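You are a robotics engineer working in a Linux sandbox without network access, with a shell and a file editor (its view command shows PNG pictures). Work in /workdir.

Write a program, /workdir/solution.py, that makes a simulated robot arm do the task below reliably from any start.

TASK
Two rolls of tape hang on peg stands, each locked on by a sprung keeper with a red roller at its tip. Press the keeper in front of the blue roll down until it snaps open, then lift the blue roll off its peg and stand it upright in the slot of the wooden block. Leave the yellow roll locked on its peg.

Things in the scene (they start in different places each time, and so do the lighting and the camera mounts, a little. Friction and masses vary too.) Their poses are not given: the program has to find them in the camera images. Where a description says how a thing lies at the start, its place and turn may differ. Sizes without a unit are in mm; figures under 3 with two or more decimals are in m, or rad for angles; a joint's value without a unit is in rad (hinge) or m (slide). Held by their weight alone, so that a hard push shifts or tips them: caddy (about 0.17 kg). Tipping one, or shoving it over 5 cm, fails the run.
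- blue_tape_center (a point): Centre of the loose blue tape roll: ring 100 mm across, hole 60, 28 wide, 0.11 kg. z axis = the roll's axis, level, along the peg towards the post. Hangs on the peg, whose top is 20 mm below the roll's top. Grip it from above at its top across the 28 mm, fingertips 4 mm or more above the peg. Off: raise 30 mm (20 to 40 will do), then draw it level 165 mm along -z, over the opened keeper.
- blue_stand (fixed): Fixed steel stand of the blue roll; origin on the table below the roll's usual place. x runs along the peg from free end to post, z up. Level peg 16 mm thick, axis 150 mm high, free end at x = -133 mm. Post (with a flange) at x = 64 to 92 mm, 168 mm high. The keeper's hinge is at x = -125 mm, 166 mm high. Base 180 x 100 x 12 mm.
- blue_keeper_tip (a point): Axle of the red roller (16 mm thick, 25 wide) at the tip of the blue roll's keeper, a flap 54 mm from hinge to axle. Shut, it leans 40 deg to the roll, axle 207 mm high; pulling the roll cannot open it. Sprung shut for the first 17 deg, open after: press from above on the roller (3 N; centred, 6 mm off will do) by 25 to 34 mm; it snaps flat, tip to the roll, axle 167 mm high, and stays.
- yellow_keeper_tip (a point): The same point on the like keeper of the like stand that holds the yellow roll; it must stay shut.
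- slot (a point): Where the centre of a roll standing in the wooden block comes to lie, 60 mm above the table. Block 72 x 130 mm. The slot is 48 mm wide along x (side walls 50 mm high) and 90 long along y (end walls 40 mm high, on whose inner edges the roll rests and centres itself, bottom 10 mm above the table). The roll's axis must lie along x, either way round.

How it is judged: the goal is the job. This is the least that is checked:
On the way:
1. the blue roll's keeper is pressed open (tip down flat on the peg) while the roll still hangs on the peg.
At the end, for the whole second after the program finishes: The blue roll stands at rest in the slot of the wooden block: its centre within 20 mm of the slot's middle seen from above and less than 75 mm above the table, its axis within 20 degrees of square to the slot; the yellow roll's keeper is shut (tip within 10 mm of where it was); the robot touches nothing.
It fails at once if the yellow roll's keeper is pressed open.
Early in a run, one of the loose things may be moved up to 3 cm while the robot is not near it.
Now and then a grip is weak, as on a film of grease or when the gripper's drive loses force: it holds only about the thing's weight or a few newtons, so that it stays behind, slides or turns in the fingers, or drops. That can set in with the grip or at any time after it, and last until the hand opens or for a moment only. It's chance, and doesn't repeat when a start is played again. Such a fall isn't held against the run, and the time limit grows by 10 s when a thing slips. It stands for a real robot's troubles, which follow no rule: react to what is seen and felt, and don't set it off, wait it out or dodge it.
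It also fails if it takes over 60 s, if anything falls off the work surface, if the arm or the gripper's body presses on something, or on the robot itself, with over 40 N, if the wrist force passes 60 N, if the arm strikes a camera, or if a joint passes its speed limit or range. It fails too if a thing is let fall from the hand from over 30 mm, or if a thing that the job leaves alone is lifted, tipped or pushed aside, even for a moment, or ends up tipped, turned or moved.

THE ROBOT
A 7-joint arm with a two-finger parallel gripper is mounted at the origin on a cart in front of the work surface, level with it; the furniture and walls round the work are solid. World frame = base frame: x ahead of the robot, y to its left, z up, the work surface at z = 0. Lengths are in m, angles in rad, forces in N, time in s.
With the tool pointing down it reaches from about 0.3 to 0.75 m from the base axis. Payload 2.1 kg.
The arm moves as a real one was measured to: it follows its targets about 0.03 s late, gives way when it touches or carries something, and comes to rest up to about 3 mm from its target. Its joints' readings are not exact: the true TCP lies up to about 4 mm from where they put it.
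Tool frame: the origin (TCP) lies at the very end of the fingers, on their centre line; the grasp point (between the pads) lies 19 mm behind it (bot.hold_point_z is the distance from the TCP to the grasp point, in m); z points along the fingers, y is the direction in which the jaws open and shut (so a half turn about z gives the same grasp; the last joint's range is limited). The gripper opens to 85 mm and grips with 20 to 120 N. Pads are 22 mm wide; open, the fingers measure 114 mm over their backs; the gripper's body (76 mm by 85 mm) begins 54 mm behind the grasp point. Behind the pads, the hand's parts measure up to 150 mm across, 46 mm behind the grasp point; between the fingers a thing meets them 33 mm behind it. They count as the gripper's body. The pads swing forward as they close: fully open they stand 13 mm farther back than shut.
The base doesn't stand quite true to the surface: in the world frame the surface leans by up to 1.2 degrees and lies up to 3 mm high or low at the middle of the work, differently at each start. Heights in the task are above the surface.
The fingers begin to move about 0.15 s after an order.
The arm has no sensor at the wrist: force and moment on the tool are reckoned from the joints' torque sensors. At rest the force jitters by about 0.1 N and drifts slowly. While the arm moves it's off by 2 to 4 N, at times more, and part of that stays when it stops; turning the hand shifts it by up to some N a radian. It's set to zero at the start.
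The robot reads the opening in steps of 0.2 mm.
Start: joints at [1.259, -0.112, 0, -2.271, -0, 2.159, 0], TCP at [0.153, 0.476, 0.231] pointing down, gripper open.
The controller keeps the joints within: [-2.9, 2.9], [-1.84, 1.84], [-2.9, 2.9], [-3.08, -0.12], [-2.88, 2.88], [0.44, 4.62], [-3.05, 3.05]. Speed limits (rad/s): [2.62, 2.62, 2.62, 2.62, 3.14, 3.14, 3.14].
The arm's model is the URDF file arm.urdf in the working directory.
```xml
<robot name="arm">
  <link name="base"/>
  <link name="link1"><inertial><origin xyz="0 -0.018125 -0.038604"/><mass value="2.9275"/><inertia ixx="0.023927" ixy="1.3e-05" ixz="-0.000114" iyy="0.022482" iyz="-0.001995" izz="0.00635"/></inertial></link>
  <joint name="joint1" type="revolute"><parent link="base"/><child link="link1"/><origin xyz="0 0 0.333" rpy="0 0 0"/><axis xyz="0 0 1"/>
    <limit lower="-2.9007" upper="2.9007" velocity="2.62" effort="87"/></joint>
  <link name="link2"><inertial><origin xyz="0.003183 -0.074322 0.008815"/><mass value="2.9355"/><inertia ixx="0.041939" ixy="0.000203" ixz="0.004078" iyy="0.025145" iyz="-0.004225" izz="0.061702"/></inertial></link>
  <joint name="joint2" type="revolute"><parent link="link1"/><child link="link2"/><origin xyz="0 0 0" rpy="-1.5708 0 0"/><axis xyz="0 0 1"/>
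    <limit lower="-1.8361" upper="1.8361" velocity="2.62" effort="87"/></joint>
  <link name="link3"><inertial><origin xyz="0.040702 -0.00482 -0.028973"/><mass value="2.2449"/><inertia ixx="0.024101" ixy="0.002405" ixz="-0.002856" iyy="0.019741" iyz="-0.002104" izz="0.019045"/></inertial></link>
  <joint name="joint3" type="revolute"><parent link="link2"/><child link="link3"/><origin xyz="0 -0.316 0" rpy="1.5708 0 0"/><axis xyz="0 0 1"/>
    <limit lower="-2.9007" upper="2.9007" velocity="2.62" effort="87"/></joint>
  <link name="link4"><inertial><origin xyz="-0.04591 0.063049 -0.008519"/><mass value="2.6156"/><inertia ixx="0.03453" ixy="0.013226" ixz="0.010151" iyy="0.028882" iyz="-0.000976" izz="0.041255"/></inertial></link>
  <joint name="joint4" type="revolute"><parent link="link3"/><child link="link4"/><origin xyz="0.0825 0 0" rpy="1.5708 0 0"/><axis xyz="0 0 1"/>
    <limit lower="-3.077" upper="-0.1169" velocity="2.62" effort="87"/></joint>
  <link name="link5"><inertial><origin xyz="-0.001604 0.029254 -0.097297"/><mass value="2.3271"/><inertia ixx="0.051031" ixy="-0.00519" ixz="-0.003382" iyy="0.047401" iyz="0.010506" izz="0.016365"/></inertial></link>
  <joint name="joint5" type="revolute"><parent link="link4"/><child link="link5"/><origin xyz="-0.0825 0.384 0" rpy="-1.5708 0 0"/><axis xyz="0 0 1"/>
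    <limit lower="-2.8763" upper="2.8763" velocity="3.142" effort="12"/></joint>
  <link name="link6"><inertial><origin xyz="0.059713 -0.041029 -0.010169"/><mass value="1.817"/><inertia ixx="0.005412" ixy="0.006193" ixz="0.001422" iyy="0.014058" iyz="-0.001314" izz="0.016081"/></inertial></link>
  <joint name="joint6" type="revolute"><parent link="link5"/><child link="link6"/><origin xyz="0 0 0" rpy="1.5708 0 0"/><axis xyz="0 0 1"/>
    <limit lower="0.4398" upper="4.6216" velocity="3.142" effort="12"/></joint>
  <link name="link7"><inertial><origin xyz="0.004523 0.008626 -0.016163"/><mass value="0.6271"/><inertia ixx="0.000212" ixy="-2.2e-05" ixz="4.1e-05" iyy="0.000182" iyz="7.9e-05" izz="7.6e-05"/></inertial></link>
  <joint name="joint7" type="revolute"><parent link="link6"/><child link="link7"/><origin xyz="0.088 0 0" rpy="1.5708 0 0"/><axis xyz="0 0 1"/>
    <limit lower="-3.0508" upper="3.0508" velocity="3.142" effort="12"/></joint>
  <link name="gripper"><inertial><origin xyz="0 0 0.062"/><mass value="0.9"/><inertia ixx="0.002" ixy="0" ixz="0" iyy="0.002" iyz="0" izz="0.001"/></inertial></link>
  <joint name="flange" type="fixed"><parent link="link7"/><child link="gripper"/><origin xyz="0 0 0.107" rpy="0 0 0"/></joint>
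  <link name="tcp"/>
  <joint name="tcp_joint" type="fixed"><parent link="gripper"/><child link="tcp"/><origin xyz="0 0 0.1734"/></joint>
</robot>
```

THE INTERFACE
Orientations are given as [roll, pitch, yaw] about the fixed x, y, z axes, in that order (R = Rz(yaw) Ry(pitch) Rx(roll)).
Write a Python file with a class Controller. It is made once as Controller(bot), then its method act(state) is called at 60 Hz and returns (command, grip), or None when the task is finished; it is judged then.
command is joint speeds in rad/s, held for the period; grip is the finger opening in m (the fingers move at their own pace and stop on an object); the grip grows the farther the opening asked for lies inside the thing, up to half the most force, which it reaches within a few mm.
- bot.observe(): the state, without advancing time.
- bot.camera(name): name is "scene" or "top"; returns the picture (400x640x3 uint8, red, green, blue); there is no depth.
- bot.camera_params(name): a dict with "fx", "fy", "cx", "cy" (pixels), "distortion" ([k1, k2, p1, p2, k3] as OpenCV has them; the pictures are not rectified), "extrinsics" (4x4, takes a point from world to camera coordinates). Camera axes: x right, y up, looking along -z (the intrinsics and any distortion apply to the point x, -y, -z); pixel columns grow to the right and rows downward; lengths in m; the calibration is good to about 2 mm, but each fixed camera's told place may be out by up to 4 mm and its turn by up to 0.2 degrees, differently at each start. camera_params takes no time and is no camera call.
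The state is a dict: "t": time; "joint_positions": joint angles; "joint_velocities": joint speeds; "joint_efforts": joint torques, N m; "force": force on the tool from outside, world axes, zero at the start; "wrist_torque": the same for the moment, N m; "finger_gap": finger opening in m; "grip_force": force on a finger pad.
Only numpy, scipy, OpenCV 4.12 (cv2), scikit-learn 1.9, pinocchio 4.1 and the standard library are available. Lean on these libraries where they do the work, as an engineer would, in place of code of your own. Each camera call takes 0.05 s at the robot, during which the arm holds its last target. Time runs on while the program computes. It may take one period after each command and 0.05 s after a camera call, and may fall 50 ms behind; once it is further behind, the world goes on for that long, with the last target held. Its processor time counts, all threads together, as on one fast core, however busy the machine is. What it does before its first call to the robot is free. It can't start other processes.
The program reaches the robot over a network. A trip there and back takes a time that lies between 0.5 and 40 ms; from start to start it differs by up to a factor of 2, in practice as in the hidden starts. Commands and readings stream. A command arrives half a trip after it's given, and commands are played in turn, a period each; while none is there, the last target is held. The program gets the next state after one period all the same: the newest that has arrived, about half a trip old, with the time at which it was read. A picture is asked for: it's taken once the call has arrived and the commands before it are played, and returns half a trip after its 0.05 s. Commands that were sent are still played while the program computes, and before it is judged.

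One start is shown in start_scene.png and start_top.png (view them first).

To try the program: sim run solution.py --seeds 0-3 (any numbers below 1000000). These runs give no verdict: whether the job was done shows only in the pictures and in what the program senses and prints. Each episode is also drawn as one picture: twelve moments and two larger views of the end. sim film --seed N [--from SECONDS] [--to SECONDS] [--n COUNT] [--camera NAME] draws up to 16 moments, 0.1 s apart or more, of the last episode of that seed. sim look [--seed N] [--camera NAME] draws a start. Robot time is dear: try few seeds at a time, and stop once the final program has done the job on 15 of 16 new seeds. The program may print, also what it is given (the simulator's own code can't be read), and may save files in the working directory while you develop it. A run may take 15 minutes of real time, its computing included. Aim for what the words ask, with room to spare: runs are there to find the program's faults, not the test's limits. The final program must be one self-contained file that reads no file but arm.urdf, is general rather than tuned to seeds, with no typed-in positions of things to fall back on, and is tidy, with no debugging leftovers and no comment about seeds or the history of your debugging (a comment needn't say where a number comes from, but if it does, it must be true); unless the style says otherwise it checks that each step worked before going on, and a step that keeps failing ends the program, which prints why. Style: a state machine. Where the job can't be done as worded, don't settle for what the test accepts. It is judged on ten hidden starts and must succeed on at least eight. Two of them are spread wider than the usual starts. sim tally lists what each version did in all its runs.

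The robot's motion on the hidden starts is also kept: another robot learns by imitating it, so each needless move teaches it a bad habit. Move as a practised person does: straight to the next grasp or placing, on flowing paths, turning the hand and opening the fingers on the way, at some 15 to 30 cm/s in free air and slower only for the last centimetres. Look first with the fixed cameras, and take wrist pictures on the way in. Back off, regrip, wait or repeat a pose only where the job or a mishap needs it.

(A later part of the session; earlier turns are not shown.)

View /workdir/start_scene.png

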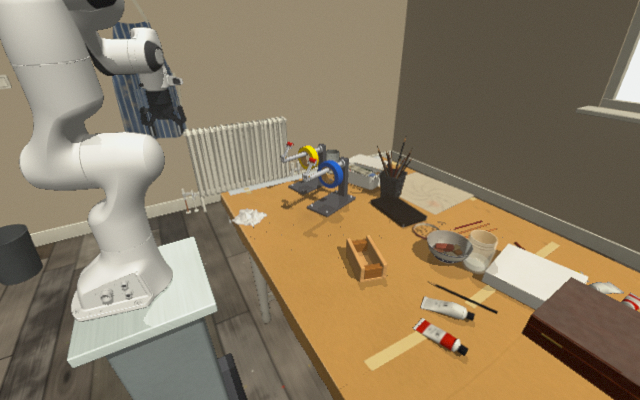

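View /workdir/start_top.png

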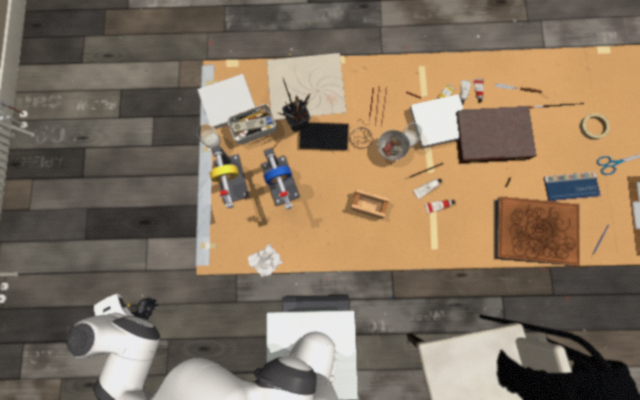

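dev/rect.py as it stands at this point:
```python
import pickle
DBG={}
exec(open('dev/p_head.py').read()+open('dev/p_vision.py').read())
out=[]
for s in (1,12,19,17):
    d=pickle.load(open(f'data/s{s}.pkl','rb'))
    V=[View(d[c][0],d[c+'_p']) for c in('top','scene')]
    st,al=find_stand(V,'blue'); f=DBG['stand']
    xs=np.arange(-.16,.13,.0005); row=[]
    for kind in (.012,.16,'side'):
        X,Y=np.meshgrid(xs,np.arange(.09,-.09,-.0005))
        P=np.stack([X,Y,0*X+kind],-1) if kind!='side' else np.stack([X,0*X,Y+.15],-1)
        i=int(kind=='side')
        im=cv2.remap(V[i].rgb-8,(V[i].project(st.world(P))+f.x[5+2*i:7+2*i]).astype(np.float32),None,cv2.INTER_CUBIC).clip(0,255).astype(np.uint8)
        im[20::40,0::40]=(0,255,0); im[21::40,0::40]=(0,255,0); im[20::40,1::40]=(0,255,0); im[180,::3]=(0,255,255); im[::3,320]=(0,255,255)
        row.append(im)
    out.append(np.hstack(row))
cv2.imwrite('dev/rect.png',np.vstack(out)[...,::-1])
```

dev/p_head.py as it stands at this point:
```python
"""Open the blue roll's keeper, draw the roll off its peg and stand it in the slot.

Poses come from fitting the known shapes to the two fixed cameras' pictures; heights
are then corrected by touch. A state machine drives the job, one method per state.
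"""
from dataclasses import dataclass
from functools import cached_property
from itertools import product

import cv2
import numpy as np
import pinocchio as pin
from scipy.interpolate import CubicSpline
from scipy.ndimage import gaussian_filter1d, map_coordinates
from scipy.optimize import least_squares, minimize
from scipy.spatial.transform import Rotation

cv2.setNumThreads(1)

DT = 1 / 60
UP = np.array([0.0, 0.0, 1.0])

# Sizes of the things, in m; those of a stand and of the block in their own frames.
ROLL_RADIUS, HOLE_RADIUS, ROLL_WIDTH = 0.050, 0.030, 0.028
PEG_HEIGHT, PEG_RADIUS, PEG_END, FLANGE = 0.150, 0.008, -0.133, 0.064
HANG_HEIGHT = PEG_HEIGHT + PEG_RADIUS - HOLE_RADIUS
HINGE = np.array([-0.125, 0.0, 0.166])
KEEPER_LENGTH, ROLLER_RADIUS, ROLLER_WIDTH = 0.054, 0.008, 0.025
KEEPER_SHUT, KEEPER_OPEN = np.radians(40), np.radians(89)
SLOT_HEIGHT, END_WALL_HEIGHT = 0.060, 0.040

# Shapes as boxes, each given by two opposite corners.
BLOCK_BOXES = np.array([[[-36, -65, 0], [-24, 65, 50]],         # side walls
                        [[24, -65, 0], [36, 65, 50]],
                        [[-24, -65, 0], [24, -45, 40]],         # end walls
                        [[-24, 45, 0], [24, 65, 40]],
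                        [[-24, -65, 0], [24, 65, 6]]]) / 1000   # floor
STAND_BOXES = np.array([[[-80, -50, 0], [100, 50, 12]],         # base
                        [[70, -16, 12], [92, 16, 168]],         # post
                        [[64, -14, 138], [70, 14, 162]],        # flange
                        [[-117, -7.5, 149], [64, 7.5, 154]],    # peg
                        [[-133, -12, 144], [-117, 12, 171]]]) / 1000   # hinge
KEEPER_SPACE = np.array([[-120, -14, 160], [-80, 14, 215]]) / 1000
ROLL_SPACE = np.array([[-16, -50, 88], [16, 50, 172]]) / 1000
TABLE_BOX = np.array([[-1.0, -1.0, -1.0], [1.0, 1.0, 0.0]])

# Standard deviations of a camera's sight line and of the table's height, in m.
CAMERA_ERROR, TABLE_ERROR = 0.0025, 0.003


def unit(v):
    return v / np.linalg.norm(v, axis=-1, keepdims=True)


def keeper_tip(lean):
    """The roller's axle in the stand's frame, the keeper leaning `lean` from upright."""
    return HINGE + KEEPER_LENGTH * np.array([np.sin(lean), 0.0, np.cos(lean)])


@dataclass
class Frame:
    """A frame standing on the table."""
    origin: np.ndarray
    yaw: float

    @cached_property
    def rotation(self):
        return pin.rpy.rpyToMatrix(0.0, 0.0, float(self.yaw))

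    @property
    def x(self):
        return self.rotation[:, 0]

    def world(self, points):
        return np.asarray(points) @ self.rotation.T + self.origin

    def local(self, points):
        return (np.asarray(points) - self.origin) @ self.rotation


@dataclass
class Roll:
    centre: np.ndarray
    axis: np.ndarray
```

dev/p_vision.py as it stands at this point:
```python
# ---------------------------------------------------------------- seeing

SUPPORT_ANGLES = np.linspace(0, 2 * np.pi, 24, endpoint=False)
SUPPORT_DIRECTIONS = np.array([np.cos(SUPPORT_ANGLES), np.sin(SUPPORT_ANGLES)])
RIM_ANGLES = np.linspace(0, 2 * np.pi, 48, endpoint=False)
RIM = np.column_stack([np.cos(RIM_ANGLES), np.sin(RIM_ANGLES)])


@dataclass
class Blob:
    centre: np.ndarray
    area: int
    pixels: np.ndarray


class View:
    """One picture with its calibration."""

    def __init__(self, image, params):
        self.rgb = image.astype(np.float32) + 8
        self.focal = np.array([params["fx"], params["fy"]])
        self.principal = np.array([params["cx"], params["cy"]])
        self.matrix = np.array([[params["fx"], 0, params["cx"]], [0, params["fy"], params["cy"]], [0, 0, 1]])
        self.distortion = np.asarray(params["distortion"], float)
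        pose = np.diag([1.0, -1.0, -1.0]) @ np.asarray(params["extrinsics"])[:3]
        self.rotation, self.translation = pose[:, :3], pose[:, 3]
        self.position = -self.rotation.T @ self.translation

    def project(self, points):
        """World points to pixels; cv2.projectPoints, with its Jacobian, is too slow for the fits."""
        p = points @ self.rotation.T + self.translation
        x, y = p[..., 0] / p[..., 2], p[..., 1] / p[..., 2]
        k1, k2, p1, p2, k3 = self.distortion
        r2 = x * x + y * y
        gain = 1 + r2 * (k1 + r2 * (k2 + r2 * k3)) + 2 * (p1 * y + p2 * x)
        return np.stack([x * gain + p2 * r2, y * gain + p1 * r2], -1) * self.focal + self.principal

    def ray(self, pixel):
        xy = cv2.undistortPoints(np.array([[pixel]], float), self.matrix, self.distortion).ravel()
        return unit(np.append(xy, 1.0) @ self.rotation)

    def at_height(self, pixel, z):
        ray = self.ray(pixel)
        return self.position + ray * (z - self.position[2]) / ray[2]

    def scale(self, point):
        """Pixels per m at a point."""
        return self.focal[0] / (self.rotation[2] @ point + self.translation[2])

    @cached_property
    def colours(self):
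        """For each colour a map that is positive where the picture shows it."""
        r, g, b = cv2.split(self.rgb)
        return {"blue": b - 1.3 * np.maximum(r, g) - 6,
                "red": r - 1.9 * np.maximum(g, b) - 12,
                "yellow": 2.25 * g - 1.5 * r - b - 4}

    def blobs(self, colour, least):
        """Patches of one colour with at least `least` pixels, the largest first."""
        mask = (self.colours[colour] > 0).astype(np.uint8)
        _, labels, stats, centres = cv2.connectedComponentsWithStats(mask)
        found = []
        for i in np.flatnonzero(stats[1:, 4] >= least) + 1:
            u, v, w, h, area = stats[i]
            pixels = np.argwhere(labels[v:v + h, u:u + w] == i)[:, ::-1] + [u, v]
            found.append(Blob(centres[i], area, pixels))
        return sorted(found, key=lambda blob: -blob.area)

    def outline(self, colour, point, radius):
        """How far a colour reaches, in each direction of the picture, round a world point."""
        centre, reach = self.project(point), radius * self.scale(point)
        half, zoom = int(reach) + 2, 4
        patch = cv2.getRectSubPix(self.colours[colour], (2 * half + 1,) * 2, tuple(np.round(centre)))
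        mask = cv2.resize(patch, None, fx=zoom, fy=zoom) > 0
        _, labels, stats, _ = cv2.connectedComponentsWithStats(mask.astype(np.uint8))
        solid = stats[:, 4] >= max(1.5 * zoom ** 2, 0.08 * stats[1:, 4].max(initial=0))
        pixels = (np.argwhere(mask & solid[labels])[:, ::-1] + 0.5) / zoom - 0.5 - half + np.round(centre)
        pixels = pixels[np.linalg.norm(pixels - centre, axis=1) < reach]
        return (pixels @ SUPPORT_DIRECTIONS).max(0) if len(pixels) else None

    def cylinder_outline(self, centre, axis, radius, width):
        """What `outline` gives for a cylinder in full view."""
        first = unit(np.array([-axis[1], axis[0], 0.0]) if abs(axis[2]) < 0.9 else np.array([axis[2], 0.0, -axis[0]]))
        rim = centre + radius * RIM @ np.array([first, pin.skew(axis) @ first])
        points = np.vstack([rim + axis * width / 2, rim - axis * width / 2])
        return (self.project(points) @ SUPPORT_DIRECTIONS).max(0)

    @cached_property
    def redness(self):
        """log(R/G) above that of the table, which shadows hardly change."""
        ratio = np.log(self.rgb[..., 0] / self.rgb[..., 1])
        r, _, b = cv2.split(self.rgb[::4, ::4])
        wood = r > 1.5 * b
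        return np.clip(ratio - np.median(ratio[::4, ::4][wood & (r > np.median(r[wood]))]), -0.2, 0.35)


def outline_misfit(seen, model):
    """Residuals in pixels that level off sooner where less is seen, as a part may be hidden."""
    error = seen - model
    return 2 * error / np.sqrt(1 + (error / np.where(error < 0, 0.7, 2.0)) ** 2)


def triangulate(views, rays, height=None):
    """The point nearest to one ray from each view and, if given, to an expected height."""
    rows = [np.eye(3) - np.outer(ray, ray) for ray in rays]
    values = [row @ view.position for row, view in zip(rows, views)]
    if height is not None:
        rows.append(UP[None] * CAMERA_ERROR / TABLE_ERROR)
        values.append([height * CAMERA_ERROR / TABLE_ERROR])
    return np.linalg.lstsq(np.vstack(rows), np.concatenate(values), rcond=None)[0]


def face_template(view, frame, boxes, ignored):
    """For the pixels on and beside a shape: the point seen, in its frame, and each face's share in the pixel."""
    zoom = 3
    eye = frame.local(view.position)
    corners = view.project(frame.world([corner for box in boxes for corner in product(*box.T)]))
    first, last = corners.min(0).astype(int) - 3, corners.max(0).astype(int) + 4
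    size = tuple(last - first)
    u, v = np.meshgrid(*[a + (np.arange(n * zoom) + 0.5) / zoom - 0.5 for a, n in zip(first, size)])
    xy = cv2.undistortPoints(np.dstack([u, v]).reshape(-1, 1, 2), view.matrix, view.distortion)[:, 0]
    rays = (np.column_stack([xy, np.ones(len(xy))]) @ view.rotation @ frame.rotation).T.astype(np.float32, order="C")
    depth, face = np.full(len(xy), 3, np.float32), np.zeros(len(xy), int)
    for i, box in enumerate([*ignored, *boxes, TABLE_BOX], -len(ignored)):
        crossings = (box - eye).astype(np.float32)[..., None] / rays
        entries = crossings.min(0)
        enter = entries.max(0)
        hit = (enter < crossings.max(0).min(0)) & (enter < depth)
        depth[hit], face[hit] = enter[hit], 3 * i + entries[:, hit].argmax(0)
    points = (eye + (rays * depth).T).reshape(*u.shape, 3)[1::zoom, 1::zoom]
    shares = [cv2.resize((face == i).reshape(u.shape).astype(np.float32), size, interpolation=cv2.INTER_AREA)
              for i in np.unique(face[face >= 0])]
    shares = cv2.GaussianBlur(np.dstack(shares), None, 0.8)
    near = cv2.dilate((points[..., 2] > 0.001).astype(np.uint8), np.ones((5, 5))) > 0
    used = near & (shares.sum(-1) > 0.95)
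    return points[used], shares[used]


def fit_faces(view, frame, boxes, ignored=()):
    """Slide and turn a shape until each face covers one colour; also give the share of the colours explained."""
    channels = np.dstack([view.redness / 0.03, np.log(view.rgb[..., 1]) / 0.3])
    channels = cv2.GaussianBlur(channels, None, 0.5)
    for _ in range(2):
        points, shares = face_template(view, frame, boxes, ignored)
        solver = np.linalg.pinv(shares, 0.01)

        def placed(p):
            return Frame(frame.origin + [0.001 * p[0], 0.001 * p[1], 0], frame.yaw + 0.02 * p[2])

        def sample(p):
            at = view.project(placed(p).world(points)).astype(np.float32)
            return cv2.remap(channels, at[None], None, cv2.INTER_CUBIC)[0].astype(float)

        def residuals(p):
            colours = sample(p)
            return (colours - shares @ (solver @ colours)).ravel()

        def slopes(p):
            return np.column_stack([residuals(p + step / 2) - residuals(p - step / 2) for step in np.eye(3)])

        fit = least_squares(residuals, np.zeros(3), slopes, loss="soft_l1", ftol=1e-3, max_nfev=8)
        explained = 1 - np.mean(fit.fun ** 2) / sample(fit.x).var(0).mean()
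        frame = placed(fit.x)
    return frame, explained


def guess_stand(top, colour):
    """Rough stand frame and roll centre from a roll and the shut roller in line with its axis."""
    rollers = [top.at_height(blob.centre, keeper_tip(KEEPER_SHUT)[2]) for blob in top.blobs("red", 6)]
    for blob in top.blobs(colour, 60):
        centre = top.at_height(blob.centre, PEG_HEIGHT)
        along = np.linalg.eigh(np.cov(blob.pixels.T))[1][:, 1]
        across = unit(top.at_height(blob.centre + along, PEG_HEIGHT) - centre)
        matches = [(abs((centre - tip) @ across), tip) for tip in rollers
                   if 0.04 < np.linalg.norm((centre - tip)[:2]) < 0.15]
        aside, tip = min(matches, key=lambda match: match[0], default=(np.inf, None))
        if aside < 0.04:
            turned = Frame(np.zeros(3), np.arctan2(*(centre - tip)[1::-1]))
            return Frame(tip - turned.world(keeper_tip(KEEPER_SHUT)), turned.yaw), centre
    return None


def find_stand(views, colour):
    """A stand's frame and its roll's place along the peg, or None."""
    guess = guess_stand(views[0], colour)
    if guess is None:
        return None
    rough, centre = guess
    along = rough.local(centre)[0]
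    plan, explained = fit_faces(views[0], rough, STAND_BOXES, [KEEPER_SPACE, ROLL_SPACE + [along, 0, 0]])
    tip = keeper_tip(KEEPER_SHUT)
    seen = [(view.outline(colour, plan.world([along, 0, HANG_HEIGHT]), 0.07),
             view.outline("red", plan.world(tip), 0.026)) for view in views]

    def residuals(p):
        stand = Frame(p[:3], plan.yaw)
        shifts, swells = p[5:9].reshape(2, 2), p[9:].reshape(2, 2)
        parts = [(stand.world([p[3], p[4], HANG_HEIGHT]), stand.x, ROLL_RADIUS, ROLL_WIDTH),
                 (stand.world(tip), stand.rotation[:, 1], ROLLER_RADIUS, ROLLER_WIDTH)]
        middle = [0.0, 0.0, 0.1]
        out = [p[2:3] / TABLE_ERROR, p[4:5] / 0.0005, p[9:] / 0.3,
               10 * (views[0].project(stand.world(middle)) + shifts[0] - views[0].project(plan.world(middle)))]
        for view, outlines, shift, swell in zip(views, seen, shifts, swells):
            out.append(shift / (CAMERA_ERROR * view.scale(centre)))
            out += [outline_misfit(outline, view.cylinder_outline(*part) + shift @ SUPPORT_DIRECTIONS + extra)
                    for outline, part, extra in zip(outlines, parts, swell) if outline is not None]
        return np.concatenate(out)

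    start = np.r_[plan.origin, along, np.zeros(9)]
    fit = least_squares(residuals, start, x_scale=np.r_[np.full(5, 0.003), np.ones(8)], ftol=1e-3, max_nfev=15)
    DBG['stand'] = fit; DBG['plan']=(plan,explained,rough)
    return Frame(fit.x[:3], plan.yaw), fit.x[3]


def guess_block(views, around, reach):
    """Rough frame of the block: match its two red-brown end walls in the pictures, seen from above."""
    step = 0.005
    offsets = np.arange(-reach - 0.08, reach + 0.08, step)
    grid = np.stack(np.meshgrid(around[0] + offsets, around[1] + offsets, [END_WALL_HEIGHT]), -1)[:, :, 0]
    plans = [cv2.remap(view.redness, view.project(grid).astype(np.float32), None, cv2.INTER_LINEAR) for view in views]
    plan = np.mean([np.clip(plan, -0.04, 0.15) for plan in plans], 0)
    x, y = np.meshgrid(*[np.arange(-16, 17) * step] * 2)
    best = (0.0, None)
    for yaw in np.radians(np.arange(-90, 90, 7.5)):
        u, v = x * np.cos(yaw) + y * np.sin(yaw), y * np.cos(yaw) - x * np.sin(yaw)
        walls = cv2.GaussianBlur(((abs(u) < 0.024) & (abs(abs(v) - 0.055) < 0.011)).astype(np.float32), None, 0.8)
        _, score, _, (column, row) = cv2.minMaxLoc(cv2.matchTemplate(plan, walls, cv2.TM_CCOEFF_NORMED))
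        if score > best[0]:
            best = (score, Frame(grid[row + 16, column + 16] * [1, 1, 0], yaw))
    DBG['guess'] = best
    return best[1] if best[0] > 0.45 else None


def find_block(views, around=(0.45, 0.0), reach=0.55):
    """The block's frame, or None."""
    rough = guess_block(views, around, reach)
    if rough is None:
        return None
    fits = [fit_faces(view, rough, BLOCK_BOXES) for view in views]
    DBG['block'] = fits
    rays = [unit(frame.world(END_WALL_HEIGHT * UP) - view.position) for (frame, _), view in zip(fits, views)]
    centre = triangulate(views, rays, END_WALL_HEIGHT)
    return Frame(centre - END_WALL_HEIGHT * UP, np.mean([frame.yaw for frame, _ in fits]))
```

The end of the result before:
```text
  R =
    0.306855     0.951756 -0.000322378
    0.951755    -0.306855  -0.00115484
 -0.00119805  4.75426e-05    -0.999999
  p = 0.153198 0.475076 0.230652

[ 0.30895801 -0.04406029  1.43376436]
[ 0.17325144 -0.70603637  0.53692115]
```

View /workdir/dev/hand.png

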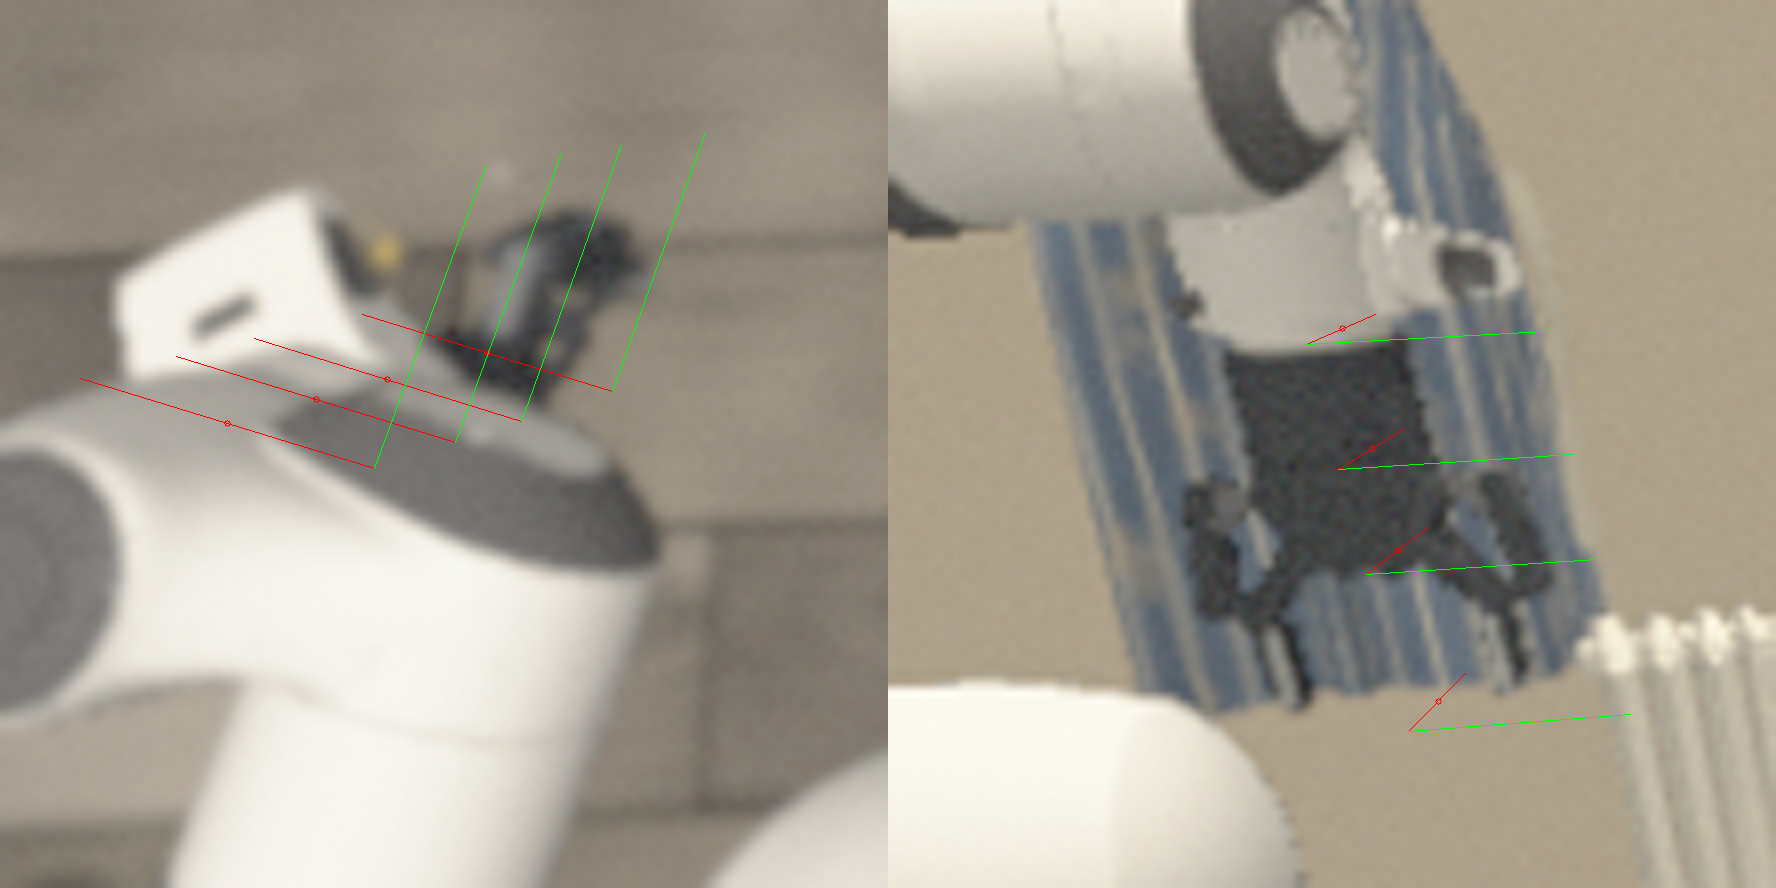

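```bash
cd /workdir; python3 - <<'E'
h=open('dev/p_head.py').read()
h=h.replace('''    """A frame standing on the table."""
    origin: np.ndarray
    yaw: float
''','''    """A frame standing on the table, which leans by a small turn about world x and y."""
    origin: np.ndarray
    yaw: float
    lean: tuple = (0.0, 0.0)
''').replace("return pin.rpy.rpyToMatrix(0.0, 0.0, float(self.yaw))","return pin.exp3(np.array([*self.lean, 0.0])) @ pin.exp3(self.yaw * UP)")
h=h.replace('''# Standard deviations of a camera's sight line and of the table's height, in m.
CAMERA_ERROR, TABLE_ERROR = 0.0025, 0.003''','''# Standard deviations of a camera's sight line, of the table's height and of its lean.
CAMERA_ERROR, TABLE_ERROR, LEAN_ERROR = 0.0025, 0.003, 0.01''')
h=h.replace("KEEPER_SPACE = np.array([[-120, -14, 160], [-80, 14, 215]]) / 1000\nROLL_SPACE = np.array([[-16, -50, 88], [16, 50, 172]]) / 1000\n",
"""SHUT_KEEPER_BOX = np.array([[-120, -14, 160], [-80, 14, 215]]) / 1000
OPEN_KEEPER_BOX = np.array([[-120, -13, 158], [-63, 13, 175]]) / 1000
HANGING_ROLL_BOX = np.array([[-16, -50, 80], [16, 50, 178]]) / 1000
""")
h=h.replace("from scipy.interpolate import CubicSpline\n","").replace(", map_coordinates","").replace(", minimize","").replace("from scipy.spatial.transform import Rotation\n","")
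h=h.replace('''def keeper_tip''','''def square_to(axis):
    """Two unit vectors square to an axis and to each other."""
    first = unit(np.array([-axis[1], axis[0], 0.0]) if abs(axis[2]) < 0.9 else np.array([axis[2], 0.0, -axis[0]]))
    return np.array([first, pin.skew(axis) @ first])


def cylinder_rims(centre, axis, radius, width):
    rim = centre + radius * CIRCLE @ square_to(axis)
    return np.vstack([rim + axis * width / 2, rim - axis * width / 2])


def keeper_tip''')
h=h.replace("UP = np.array([0.0, 0.0, 1.0])\n","UP = np.array([0.0, 0.0, 1.0])\nCIRCLE = np.array([[np.cos(angle), np.sin(angle)] for angle in np.radians(np.arange(0, 360, 7.5))])\n")
open('dev/p_head.py','w').write(h)

s=open('dev/p_vision.py').read()
a=s.index('SUPPORT_ANGLES');b=s.index('\n\n@dataclass')
s=s[:a]+"DIRECTIONS = CIRCLE[::2].T   # an outline is its reach in each of these directions of the picture\n"+s[b:]
s=s.replace('SUPPORT_DIRECTIONS','DIRECTIONS').replace('KEEPER_SPACE','SHUT_KEEPER_BOX').replace('ROLL_SPACE','HANGING_ROLL_BOX')
a=s.index('        first = unit(np.array([-axis');b=s.index('    @cached_property\n    def redness')
s=s[:a]+"        return (self.project(cylinder_rims(centre, axis, radius, width)) @ DIRECTIONS).max(0)\n\n"+s[b:]
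a=s.index('    def residuals(p):\n        stand = Frame');b=s.index('def guess_block')
s=s[:a]+'''    def residuals(p):
        stand = Frame(p[:3], plan.yaw, p[4:6])
        shifts, swells = p[6:10].reshape(2, 2), p[10:].reshape(2, 2)
        parts = [(stand.world([p[3], 0, HANG_HEIGHT]), stand.x, ROLL_RADIUS, ROLL_WIDTH),
                 (stand.world(tip), stand.rotation[:, 1], ROLLER_RADIUS, ROLLER_WIDTH)]
        base = views[0].project(stand.world(0.03 * UP)) + shifts[0] - views[0].project(plan.world(0.03 * UP))
        out = [p[2:3] / TABLE_ERROR, p[4:6] / LEAN_ERROR, p[10:] / 0.3, base / 0.3]
        for view, outlines, shift, swell in zip(views, seen, shifts, swells):
            out.append(shift / (CAMERA_ERROR * view.scale(centre)))
            out += [outline_misfit(outline, view.cylinder_outline(*part) + shift @ DIRECTIONS + extra)
                    for outline, part, extra in zip(outlines, parts, swell) if outline is not None]
        return np.concatenate(out)

    start = np.r_[plan.origin, along, np.zeros(10)]
    scales = np.r_[np.full(4, 0.003), np.full(2, LEAN_ERROR), np.ones(8)]
    fit = least_squares(residuals, start, x_scale=scales, ftol=1e-3, max_nfev=15).x
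    return Frame(fit[:3], plan.yaw, fit[4:6]), fit[3]


def fit_roll(views, guess, spread, turn):
    """Fit the blue roll near a guess; also give the share of its outline that each view confirms.

    The rows of `spread` and the angle `turn` say how far its centre and axis are likely to be off.
    """
    reach = 0.062 + np.abs(spread).max()
    seen = [view.outline("blue", guess.centre, reach) for view in views]
    if any(outline is None for outline in seen):
        return guess, np.zeros(len(views))
    tilts = turn * square_to(guess.axis)

    def placed(p):
        return Roll(guess.centre + p[:3] @ spread, unit(guess.axis + p[3:5] @ tilts))

    def outlines(p):
        roll = placed(p)
        return [view.cylinder_outline(roll.centre, roll.axis, ROLL_RADIUS, ROLL_WIDTH) - EDGE_LOSS
                + CAMERA_ERROR * view.scale(guess.centre) * shift @ DIRECTIONS
                for view, shift in zip(views, p[5:].reshape(-1, 2))]

    def residuals(p):
        return np.concatenate([p, *map(outline_misfit, seen, outlines(p))])

    starts = [np.r_[step, np.zeros(4 + 2 * len(views))] for step in np.linspace(-1.5, 1.5, 13)]
    start = min(starts, key=lambda p: np.sum(residuals(p) ** 2))
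    fit = least_squares(residuals, start, ftol=1e-3, max_nfev=12).x
    errors = np.array(seen) - outlines(fit)
    return placed(fit), np.mean(abs(errors) < 1.0, 1) - np.mean(errors > 2.0, 1)


def find_loose_roll(views):
    """The blue roll in any pose, or None: a blue patch of each view on crossing rays, then the best fit."""
    best = (0.45, None)
    for blobs in product(*[view.blobs("blue", 40)[:4] for view in views]):
        pixels = [(blob.pixels.min(0) + blob.pixels.max(0)) / 2 for blob in blobs]
        centre = triangulate(views, [view.ray(pixel) for view, pixel in zip(views, pixels)])
        apart = max(np.linalg.norm(view.project(centre) - pixel) / view.scale(centre) for view, pixel in zip(views, pixels))
        if apart > 0.03 or not -0.01 < centre[2] < 0.2:
            continue
        seen = [view.outline("blue", centre, 0.08) for view in views]
        if any(outline is None for outline in seen):
            continue
        axes = [UP] + [unit(np.append(level, rise)) for level in CIRCLE[::3] for rise in (0.01, 0.6, 1.7)]
        axes.sort(key=lambda axis: sum(np.abs(outline - view.cylinder_outline(centre, axis, ROLL_RADIUS, ROLL_WIDTH)).sum()
                                       for view, outline in zip(views, seen)))
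        for axis in axes[:4]:
            roll, shares = fit_roll(views, Roll(centre, axis), 0.015 * np.eye(3), 0.3)
            if shares.mean() > best[0]:
                best = (shares.mean(), roll)
    return best[1]


def keeper_state(view, stand, other):
    """"open" or "shut" by where the view shows the red roller; None if it is hidden."""
    places = {"open": stand.world(keeper_tip(KEEPER_OPEN)), "shut": stand.world(keeper_tip(KEEPER_SHUT)),
              "other": other.world(keeper_tip(KEEPER_SHUT))}
    red = np.argwhere(view.colours["red"] > 0)[:, ::-1]
    distances = np.array([np.linalg.norm(red - view.project(place), axis=1) / view.scale(place) for place in places.values()])
    opened, shut, _ = np.bincount(distances.argmin(0)[distances.min(0) < 0.013], minlength=3)
    DBG['keeper'] = (opened, shut)
    return "shut" if shut >= 3 else "open" if opened >= 3 else None


'''+s[b:]
s=s.replace("picture\n\n\n@dataclass","picture\nEDGE_LOSS = 0.4              # pixels by which the colour tests fall short of a thing's edge\n\n\n@dataclass")
s=s.replace('""""open" or "shut" by where the view shows the red roller; None if it is hidden."""','"""The keeper is "open" or "shut" by where the view shows its red roller; None if that is hidden."""')
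s=s.replace('''    fits = [fit_faces(view, rough, BLOCK_BOXES) for view in views]
    DBG['block'] = fits
    rays = [unit(frame.world(END_WALL_HEIGHT * UP) - view.position) for (frame, _), view in zip(fits, views)]
    centre = triangulate(views, rays, END_WALL_HEIGHT)
    return Frame(centre - END_WALL_HEIGHT * UP, np.mean([frame.yaw for frame, _ in fits]))''','''    fits = [(view, *fit_faces(view, rough, BLOCK_BOXES)) for view in views]
    DBG['block'] = [f[1:] for f in fits]
    good = [(view, frame) for view, frame, explained in fits if explained > 0.6]
    if not good:
        return None
    rays = [unit(frame.world(END_WALL_HEIGHT * UP) - view.position) for view, frame in good]
    centre = triangulate([view for view, _ in good], rays, END_WALL_HEIGHT)
    return Frame(centre - END_WALL_HEIGHT * UP, np.mean([frame.yaw for _, frame in good]))''')
open('dev/p_vision.py','w').write(s)
E
cat > dev/p_motion.py <<'E'
# ---------------------------------------------------------------- planning

FAST, BRISK, SLOW = 0.28, 0.16, 0.04   # m/s: in free air, beside things, into contact
ACCELERATION = 0.9                     # m/s^2
TURN_ARM = 0.16                        # a turn of 1 rad counts as a path of this length
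JOINT_SPEED = 1.7                      # rad/s


@dataclass
class Leg:
    """A straight stretch to a tool pose; the corner at its end is rounded over `blend`."""
    pose: pin.SE3
    speed: float
    blend: float = 0.0


def tool_pose(position, jaws, fingers=-UP):
    jaws = unit(jaws - (jaws @ fingers) * fingers)
    return pin.SE3(np.column_stack([np.cross(jaws, fingers), jaws, fingers]), position)


def shifted(pose, offset):
    return pin.SE3(pose.rotation, pose.translation + offset)


def between(first, second, share):
    turn = pin.exp3(share * pin.log3(second.rotation @ first.rotation.T))
    return pin.SE3(turn @ first.rotation, first.translation + share * (second.translation - first.translation))


class Path:
    """Legs joined by rounded corners. A point of it is a position and a scaled turn from the start."""

    def __init__(self, start, legs):
        self.start = start
        corners = np.array([np.r_[pose.translation, TURN_ARM * pin.log3(pose.rotation @ start.rotation.T)]
                            for pose in [start] + [leg.pose for leg in legs]])
        spans = np.diff(corners, axis=0)
        lengths = np.linalg.norm(spans, axis=1) + 1e-9
        wanted = np.array([0.0] + [leg.blend for leg in legs[:-1]] + [0.0])
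        room = np.minimum(1, lengths / (wanted[:-1] + wanted[1:] + 1e-9))
        points, speeds, t = [corners[:1]], [[legs[0].speed]], np.linspace(0, 1, 25)[1:, None]
        for i, leg in enumerate(legs):
            before = corners[i + 1] - spans[i] * wanted[i + 1] * room[i] / lengths[i]
            points.append((1 - t) * points[-1][-1] + t * before)
            speeds.append(np.full(len(t), leg.speed))
            if i + 1 < len(legs):
                after = corners[i + 1] + spans[i + 1] * wanted[i + 1] * room[i + 1] / lengths[i + 1]
                points.append((1 - t) ** 2 * before + 2 * t * (1 - t) * corners[i + 1] + t ** 2 * after)
                speeds.append(np.linspace(leg.speed, legs[i + 1].speed, len(t)))
        points, speeds = np.vstack(points), np.concatenate(speeds)
        distance = np.r_[0, np.cumsum(np.linalg.norm(np.diff(points, axis=0), axis=1) + 1e-9)]
        self.length = distance[-1]
        even = np.linspace(0, self.length, int(self.length / 0.002) + 4)
        self.points = np.column_stack([np.interp(even, distance, column) for column in points.T])
        self.speeds = np.interp(even, distance, speeds)

    def pose(self, point):
        return pin.SE3(pin.exp3(point[3:] / TURN_ARM) @ self.start.rotation, point[:3].copy())

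    def poses(self, spacing):
        picks = np.linspace(0, len(self.points) - 1, int(self.length / spacing) + 2).astype(int)
        return [self.pose(point) for point in self.points[picks]]

    def timed(self):
        """One point for each period, from rest to rest, within the speeds and the acceleration."""
        step = self.length / (len(self.points) - 1)
        bend = np.linalg.norm(np.diff(self.points, 2, axis=0), axis=1) / step ** 2
        squares = np.r_[0, np.minimum(self.speeds[1:-1] ** 2, 1.3 * ACCELERATION / (bend + 1e-6)), 0]
        gain = 2 * ACCELERATION * step * np.arange(len(squares))
        squares = np.minimum(np.minimum.accumulate(squares - gain) + gain,
                             np.minimum.accumulate((squares + gain)[::-1])[::-1] - gain)
        speeds = np.sqrt(np.maximum(squares, 1e-10))
        times = np.r_[0, np.cumsum(2 * step / (speeds[1:] + speeds[:-1]))]
        ticks = np.arange(-2 * DT, times[-1] + 4 * DT, DT)
        points = np.column_stack([np.interp(ticks, times, column) for column in self.points.T])
        return gaussian_filter1d(points, 1.8, axis=0, mode="nearest", radius=4)


class Arm:
    """The arm's kinematics."""

    def __init__(self):
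        self.model = pin.buildModelFromUrdf("arm.urdf")
        self.data = self.model.createData()
        self.tcp = self.model.getFrameId("tcp")
        self.lower, self.upper = self.model.lowerPositionLimit, self.model.upperPositionLimit

    def pose(self, q):
        pin.framesForwardKinematics(self.model, self.data, q)
        return self.data.oMf[self.tcp].copy()

    def step(self, q, goal):
        """Joint angles one Newton step nearer a pose; the spare freedom keeps them off their limits."""
        now = self.pose(q)
        error = np.concatenate([goal.translation - now.translation, pin.log3(goal.rotation @ now.rotation.T)])
        jacobian = pin.computeFrameJacobian(self.model, self.data, q, self.tcp, pin.LOCAL_WORLD_ALIGNED)
        inverse = jacobian.T @ np.linalg.inv(jacobian @ jacobian.T + 1e-4 * np.eye(6))
        main = inverse @ error
        pull = -((2 * q - self.lower - self.upper) / (self.upper - self.lower)) ** 7
        pull[2] -= 0.5 * q[2]
        return q + main + np.linalg.norm(main) * (pull - inverse @ (jacobian @ pull))

    def rehearse(self, q, goals):
        """Joint angles after moving through poses, and the joints' travel; None if out of range."""
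        travel = 0.0
        for goal in goals:
            for pose in Path(self.pose(q), [Leg(goal, FAST)]).poses(0.03) + [goal]:
                q, last = self.step(q, pose), q
                travel += np.linalg.norm(q - last)
                wrist = self.data.oMi[6].translation
                if np.minimum(q - self.lower, self.upper - q).min() < 0.08 or np.hypot(*wrist[:2]) < 0.2:
                    return None
            if np.linalg.norm(self.pose(q).translation - goal.translation) > 0.003:
                return None
        return q, travel


def hand_points(gap):
    """Points on the outside of the hand and wrist, in the tool frame."""
    half, back = gap / 2, 0.013 * (gap / 0.085) ** 2
    sections = [(0.011, half, back), (0.011, half + 0.008, back), (0.011, half + 0.009, back + 0.012),
                (0.011, half + 0.012, back + 0.025), (0.012, half + 0.020, back + 0.040), (0.018, half + 0.035, 0.060),
                (0.018, 0.070, 0.085), (0.018, 0.070, 0.110), (0.038, 0.020, 0.073), (0.038, 0.043, 0.095),
                (0.038, 0.043, 0.135), (0.045, 0.045, 0.173), (0.065, 0.065, 0.200), (0.055, 0.055, 0.280)]
    return np.array([[x * across, y * along, -depth] for across, along, depth in sections
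                     for x, y in product((-1, 0, 1), (-1, 1))])


def clearance(poses, points, obstacles):
    """The least distance from the tool's points, at any of the poses, to the obstacles' boxes."""
    world = np.vstack([points @ pose.rotation.T + pose.translation for pose in poses])
    least = np.inf
    for frame, boxes in obstacles:
        local = frame.local(world).T.astype(np.float32, order="C")
        for low, high in np.asarray(boxes, np.float32)[..., None]:
            outside = np.maximum(np.maximum(low - local, local - high), 0)
            least = min(least, (outside * outside).sum(0).min())
    return np.sqrt(least)


def route(start, goal, points, obstacles):
    """Legs by which to come to `goal`: none if the straight way is free, else the least bow that is."""
    needed = min(0.025, 0.9 * clearance([start, goal], points, obstacles))
    inward = -unit((start.translation + goal.translation) * [1, 1, 0])
    bows = sorted(product((0, 0.03, 0.06, 0.10), (0, 0.04, 0.08, 0.13, 0.19)), key=lambda bow: np.hypot(*bow))
    best = (-1.0, [])
    for near, high in bows:
        legs = [Leg(shifted(between(start, goal, share), near * inward + high * UP), FAST, 0.2)
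                for share in (0.2, 0.8) if near or high]
        poses = Path(start, legs + [Leg(goal, FAST)]).poses(0.02)
        if near and min(np.hypot(*pose.translation[:2]) for pose in poses) < 0.3:
            continue
        free = clearance(poses, points, obstacles)
        if free >= needed:
            return legs
        if free > best[0]:
            best = (free, legs)
    return best[1]


@dataclass
class Grasp:
    pose: pin.SE3
    opening: float   # finger gap on the way in
    held: Roll       # the roll in the tool frame


def make_grasp(roll, pose, opening):
    return Grasp(pose, opening, Roll(pose.actInv(roll.centre), pose.rotation.T @ roll.axis))


def width_grasps(roll, depth):
    """Grasps across the roll's width from above, the best first: at its top, then beside it."""
    top = unit(UP - roll.axis[2] * roll.axis)
    side = np.cross(roll.axis, top)
    for aside, down in ((0, depth), (0.029, 0.028), (-0.029, 0.028)):
        position = roll.centre + (ROLL_RADIUS - down) * top + aside * side
        for opening in (0.054, 0.044):
            yield [make_grasp(roll, tool_pose(position, way * roll.axis, -top), opening) for way in (1, -1)]


def wall_grasps(roll):
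    """Grasps for a lying roll: one finger in the hole, the hand slanted so that it can stand the roll up."""
    axis = roll.axis * np.sign(roll.axis[2])
    for slant in np.radians([35, 20]):
        group = []
        for outward, lean, way in product(CIRCLE[::3] @ square_to(axis), (1, -1), (1, -1)):
            fingers = lean * np.sin(slant) * np.cross(axis, outward) - np.cos(slant) * axis
            position = roll.centre + 0.038 * outward + 0.006 * axis + 0.010 * fingers / np.cos(slant)
            group.append(make_grasp(roll, tool_pose(position, way * outward, fingers), 0.048))
        yield group


def slot_poses(block, held):
    """Tool poses that stand a held roll in the slot, the hand as upright as it can be or nearly."""
    in_hand = tool_pose(held.centre, UP, held.axis).inverse()
    spins = (0,) if abs(held.axis[2]) < 0.1 else np.radians([-40, -25, 25, 40])
    for way, spin in product((1, -1), spins):
        yield tool_pose(block.world(SLOT_HEIGHT * UP), pin.exp3(spin * block.x) @ -UP, way * block.x) * in_hand


E
cat > dev/p_ctrl.py <<'E'
# ---------------------------------------------------------------- the job

PRESS_GAP, PRESS_DEPTH = 0.002, 0.029
PEG_GRIP_DEPTH = 0.0145     # leaves the fingertips 5.5 mm above the peg
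DRAW_RISE, DRAW_LENGTH = 0.030, 0.165
SQUEEZE_GAP, EMPTY_GAP = 0.012, 0.017
BUMP_FORCE, SEAT_FORCE = 18.0, 4.0
TRIES = 4


class Failure(Exception):
    """The job can't go on."""


class Controller:
    """Each state is a generator that yields joint speeds and returns the next state."""

    def __init__(self, bot):
        self.bot = bot
        self.arm = Arm()
        self.state = self.target = self.gap = None
        self.trim = np.zeros(7)      # added to the joint targets to take out the arm's lasting error
        self.offset = np.zeros(3)    # from a place as the cameras have it to the same as the joints have it
        self.stand = self.other = self.block = self.roll = self.grasp = None
        self.other_boxes = None
        self.keeper_open, self.on_peg = False, True
        self.setbacks = Counter()
        self.machine = self.run()

    def act(self, state):
        self.state = state
        if self.target is None:
            self.target, self.gap = np.array(state["joint_positions"]), min(state["finger_gap"], 0.085)
        speeds = next(self.machine, None)
        return None if speeds is None else (speeds, self.gap)

    def run(self):
        state = self.survey
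        try:
            while state is not None:
                DBG['mark'](state.__name__)
                state = yield from state()
            print("Done: the blue roll stands in the slot.")
        except Failure as failure:
            print(f"Stopped in state '{state.__name__}': {failure}.")

    def setback(self, what, state):
        """Count a step that went wrong and go on with `state`, unless it keeps going wrong."""
        self.setbacks[what] += 1
        if self.setbacks[what] >= TRIES:
            raise Failure(f"{what}, {TRIES} times")
        print(f"{self.state['t']:.1f} s: {what}.")
        return state

    # ---- senses

    def look(self, name):
        return View(self.bot.camera(name), self.bot.camera_params(name))

    def tool(self):
        """Where the tool is."""
        return shifted(self.arm.pose(np.asarray(self.state["joint_positions"])), -self.offset)

    def aim(self):
        """Where the tool has been sent."""
        return shifted(self.arm.pose(self.target), -self.offset)

    def hand_empty(self):
        return self.state["finger_gap"] < EMPTY_GAP

    def obstacles(self):
        keeper = OPEN_KEEPER_BOX if self.keeper_open else SHUT_KEEPER_BOX
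        return [(self.stand, [*STAND_BOXES, keeper]), (self.other, self.other_boxes), (self.block, BLOCK_BOXES)]

    def hanging(self, along):
        return Roll(self.stand.world([along, 0, HANG_HEIGHT]), self.stand.x)

    def update_block(self, views):
        block = find_block(views, self.block.origin, 0.06)
        DBG['say']('block moved', block and (block.origin - self.block.origin) * 1e3, block and np.degrees(block.yaw - self.block.yaw), DBG['guess'][0], [f[1] for f in DBG['block']])
        self.block = block or self.block

    # ---- motions

    def wait(self, seconds, until=lambda: False):
        for _ in range(round(seconds / DT)):
            if until():
                return
            yield np.zeros(7)

    def move(self, legs, until=lambda: False):
        """Follow legs. Return "arrived", "stopped" if `until` came true, or "bumped"."""
        path = Path(self.aim(), legs)
        points = path.timed()
        rest_force = np.array(self.state["force"])
        place, pace, outcome = 0.0, 1.0, "arrived"
        while place < len(points) - 1 and pace > 0:
            if outcome == "arrived":
                if np.linalg.norm(self.state["force"] - rest_force) > BUMP_FORCE:
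                    outcome = "bumped"
                elif until():
                    outcome = "stopped"
            place = min(place + pace, len(points) - 1)
            index = min(int(place), len(points) - 2)
            stride = points[index + 1] - points[index]
            goal = shifted(path.pose(points[index] + (place - index) * stride), self.offset)
            speeds = (self.arm.step(self.target, goal) - self.target) / DT
            excess = np.abs(speeds).max() / JOINT_SPEED
            if outcome == "arrived":
                pace = min(1.0, pace + 0.03, pace / max(excess, 1e-6))
            else:
                pace -= 4 * ACCELERATION * DT ** 2 / (np.linalg.norm(stride) + 1e-9)
            speeds /= max(1.0, excess / 1.15)
            self.target = self.target + speeds * DT
            yield speeds
        return outcome

    # ---- states

    def survey(self):
        """Find both stands, the blue roll and the block."""
        views = [self.look("top"), self.look("scene")]
        found = {"blue stand": find_stand(views, "blue"), "yellow stand": find_stand(views, "yellow"),
                 "block": find_block(views)}
        yield np.zeros(7)
        for name, thing in found.items():
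            if thing is None:
                return self.setback(f"the {name} was not found", self.survey)
        (self.stand, along), (self.other, other_along), self.block = found.values()
        self.roll = self.hanging(along)
        self.other_boxes = [*STAND_BOXES, SHUT_KEEPER_BOX, HANGING_ROLL_BOX + [other_along, 0, 0]]
        DBG['say']('stand', self.stand, along, 'other', self.other, 'block', self.block)
        return self.press

    def press(self):
        """Press the roller down with the shut fingertips, following it along its arc."""
        top = tool_pose(self.stand.world(keeper_tip(KEEPER_SHUT)) + ROLLER_RADIUS * UP, self.stand.x)
        above = shifted(top, 0.045 * UP)
        self.gap = PRESS_GAP
        legs = route(self.aim(), above, hand_points(0.085), self.obstacles())
        legs += [Leg(above, FAST, 0.035), Leg(shifted(top, 0.010 * UP), BRISK), Leg(shifted(top, -0.007 * UP), SLOW, 0.004),
                 Leg(shifted(top, 0.010 * self.stand.x - PRESS_DEPTH * UP), 1.5 * SLOW)]
        DBG['top'] = top.translation
        outcome = yield from self.move(legs)
        scene = self.look("scene")
        self.keeper_open = outcome == "arrived" and keeper_state(scene, self.stand, self.other) != "shut"
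        if not self.keeper_open:
            raise Failure("keeper")
        roll, shares = fit_roll([scene], self.roll, self.stand.rotation.T * [[0.025], [0.001], [0.001]], 0.02)
        DBG['say']('keeper', DBG['keeper'], 'roll', self.stand.local(roll.centre) * 1e3, shares)
        return self.grip

    def grip(self):
        self.grasp = next(width_grasps(self.roll, PEG_GRIP_DEPTH))[0]
        self.gap = self.grasp.opening
        above = shifted(self.grasp.pose, 0.042 * UP)
        legs = [Leg(shifted(self.aim(), 0.02 * UP), BRISK, 0.02), Leg(above, BRISK, 0.022), Leg(self.grasp.pose, 0.08)]
        yield from self.move(legs)
        self.gap = SQUEEZE_GAP
        yield np.zeros(7)
        views = [self.look("top"), self.look("scene")]
        self.update_block(views)
        DBG['say'](keeper_state(views[1], self.stand, self.other), DBG['keeper'])
        yield from self.wait(1.0, lambda: self.state["grip_force"] > 30)
        return self.carry

    def carry(self):
        seat = min(slot_poses(self.block, self.grasp.held), key=lambda pose: np.linalg.norm(pin.log3(pose.rotation.T @ self.aim().rotation)))
        above = shifted(seat, 0.095 * UP)
        raised = shifted(self.aim(), DRAW_RISE * UP)
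        free = shifted(raised, -(DRAW_LENGTH + 0.02) * self.stand.x)
        points = np.vstack([hand_points(0.03), cylinder_rims(self.grasp.held.centre, self.grasp.held.axis, ROLL_RADIUS, ROLL_WIDTH)[::2]])
        legs = [Leg(raised, 0.12, 0.015), Leg(free, 0.2, 0.03)] + route(free, above, points, self.obstacles())
        legs += [Leg(above, FAST, 0.04), Leg(shifted(seat, 0.018 * UP), BRISK), Leg(shifted(seat, -0.003 * UP), SLOW)]
        DBG['seat'] = seat.translation
        outcome = yield from self.move(legs, self.hand_empty)
        DBG['say'](outcome, len(legs))
        return self.release

    def release(self):
        self.gap = 0.054
        yield from self.wait(1.0, lambda: self.state["finger_gap"] > 0.04)
        yield from self.move([Leg(shifted(self.aim(), 0.07 * UP), FAST)])
        scene = self.look("scene")
        roll, shares = fit_roll([scene], Roll(self.block.world(SLOT_HEIGHT * UP), self.block.x), 0.007 * np.eye(3), 0.1)
        DBG['say']('final', self.block.local(roll.centre) * 1e3, roll.axis @ self.block.rotation, shares)
        return None
E
sed -i 's/^from dataclasses/from collections import Counter\nfrom dataclasses/' dev/p_head.py
cat > dev/wrap.py <<'E'


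import pickle, time, os
np.set_printoptions(precision=2, suppress=True, linewidth=220)
Base = Controller
class Controller(Base):
    def __init__(s, bot):
        super().__init__(bot); s.log=[]; s.marks=[]; s.pics=[]
        DBG['mark']=lambda n: s.marks.append((n, round(s.state['t'],2), len(s.log)))
        DBG['say']=lambda *a: print('   %.2f'%s.state['t'], *a)
    def look(s, name):
        im, p = s.bot.camera(name), s.bot.camera_params(name)
        s.pics.append((s.state['t'], name, im, p)); return View(im, p)
    def act(s, st):
        try: r = super().act(st)
        except Exception:
            import traceback; traceback.print_exc(file=__import__('sys').stdout); r=None
        s.log.append((st, s.target.copy(), s.gap, s.offset.copy(), s.trim.copy()))
        if r is None:
            print([m[:2] for m in s.marks], 'end %.2f'%st['t'])
            tag='%d_%d'%(s.stand.origin[0]*1e2, s.stand.origin[1]*1e2) if s.stand else 'x'
            f=f'data/run_{time.time_ns()//10**6%10**9}_{tag}.pkl'; print(f)
            F=lambda f: f and (f.origin,f.yaw,f.lean)
            pickle.dump(dict(log=s.log, marks=s.marks, pics=s.pics, top=DBG.get('top'), seat=DBG.get('seat'), stand=F(s.stand), other=F(s.other), block=F(s.block)), open(f,'wb'))
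        return r
E
cat > dev/build.sh <<'E'
cd /workdir
( cat dev/p_head.py; echo "DBG = {}"; cat dev/p_vision.py dev/p_motion.py dev/p_ctrl.py dev/wrap.py $1 ) > dev/trial.py
E
sh dev/build.sh; sim run dev/trial.py --seeds 0-1
```

```text
seed 0: ran (11.76 s, 0.28 s of it while the program computed)
  peaks (forces smoothed over 0.04 s; joint_speed as a share of its limit): {'wrist_N': 5.41, 'joint_speed': 0.34}
  printed:
       0.34 stand Frame(origin=array([0.6 , 0.12, 0.  ]), yaw=np.float64(-0.15874248939891158), lean=array([0.  , 0.01])) 0.004029869256538387 other Frame(origin=array([ 0.6 , -0.05,  0.  ]), yaw=np.float64(0.06352430064221887), lean=array([0.01, 0.01])) block Frame(origin=array([ 0.45, -0.34, -0.  ]), yaw=np.float64(-0.37829410073191017), lean=(0.0, 0.0))
       3.44 keeper (np.int64(0), np.int64(0)) roll [  3.37   0.15 128.15] [0.58]
       4.78 block moved [  2.68 -17.08  -0.21] -0.04569266100417535 0.8382949829101562 [np.float64(0.938643437295023), np.float64(0.9132873305603506)]
       4.78 None (np.int64(0), np.int64(0))
       9.48 arrived 7
       10.40 final [ 2.06  5.07 57.  ] [ 1.   -0.05  0.01] [0.62]
    Done: the blue roll stands in the slot.
    [('survey', 0.0), ('press', 0.34), ('grip', 3.44), ('carry', 5.13), ('release', 9.48)] end 10.40
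    data/run_221739802_60_12.pkl
seed 1: ran (10.8 s, 0.33 s of it while the program computed)
  peaks (forces smoothed over 0.04 s; joint_speed as a share of its limit): {'wrist_N': 9.82, 'joint_speed': 0.35}
  printed:
       0.37 stand Frame(origin=array([ 0.56, -0.11, -0.  ]), yaw=np.float64(0.41845161284895155), lean=array([-0.  ,  0.02])) -0.0016325350505843718 other Frame(origin=array([ 0.58,  0.27, -0.  ]), yaw=np.float64(0.20172386631990907), lean=array([-0.  ,  0.02])) block Frame(origin=array([ 0.37, -0.31, -0.  ]), yaw=np.float64(0.19854841607149065), lean=(0.0, 0.0))
       4.22 keeper (np.int64(13), np.int64(0)) roll [  1.9   -0.3  127.57] [0.83]
       5.52 block moved [ 23.16 -10.19   0.01] -0.08381740618597833 0.7589598298072815 [np.float64(0.9513907280802704), np.float64(0.8820200418171029)]
       5.52 open (np.int64(20), np.int64(2))
       8.53 bumped 5
       9.44 final [ 6.68  4.88 53.05] [1.   0.   0.01] [0.83]
    Done: the blue roll stands in the slot.
    [('survey', 0.0), ('press', 0.37), ('grip', 4.22), ('carry', 5.86), ('release', 8.53)] end 9.44
    data/run_221738508_55_-10.pkl
seed 0 drawn, picture: /workdir/pics/film_26_0.png
seed 1 drawn, picture: /workdir/pics/film_26_1.png
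2 run
```

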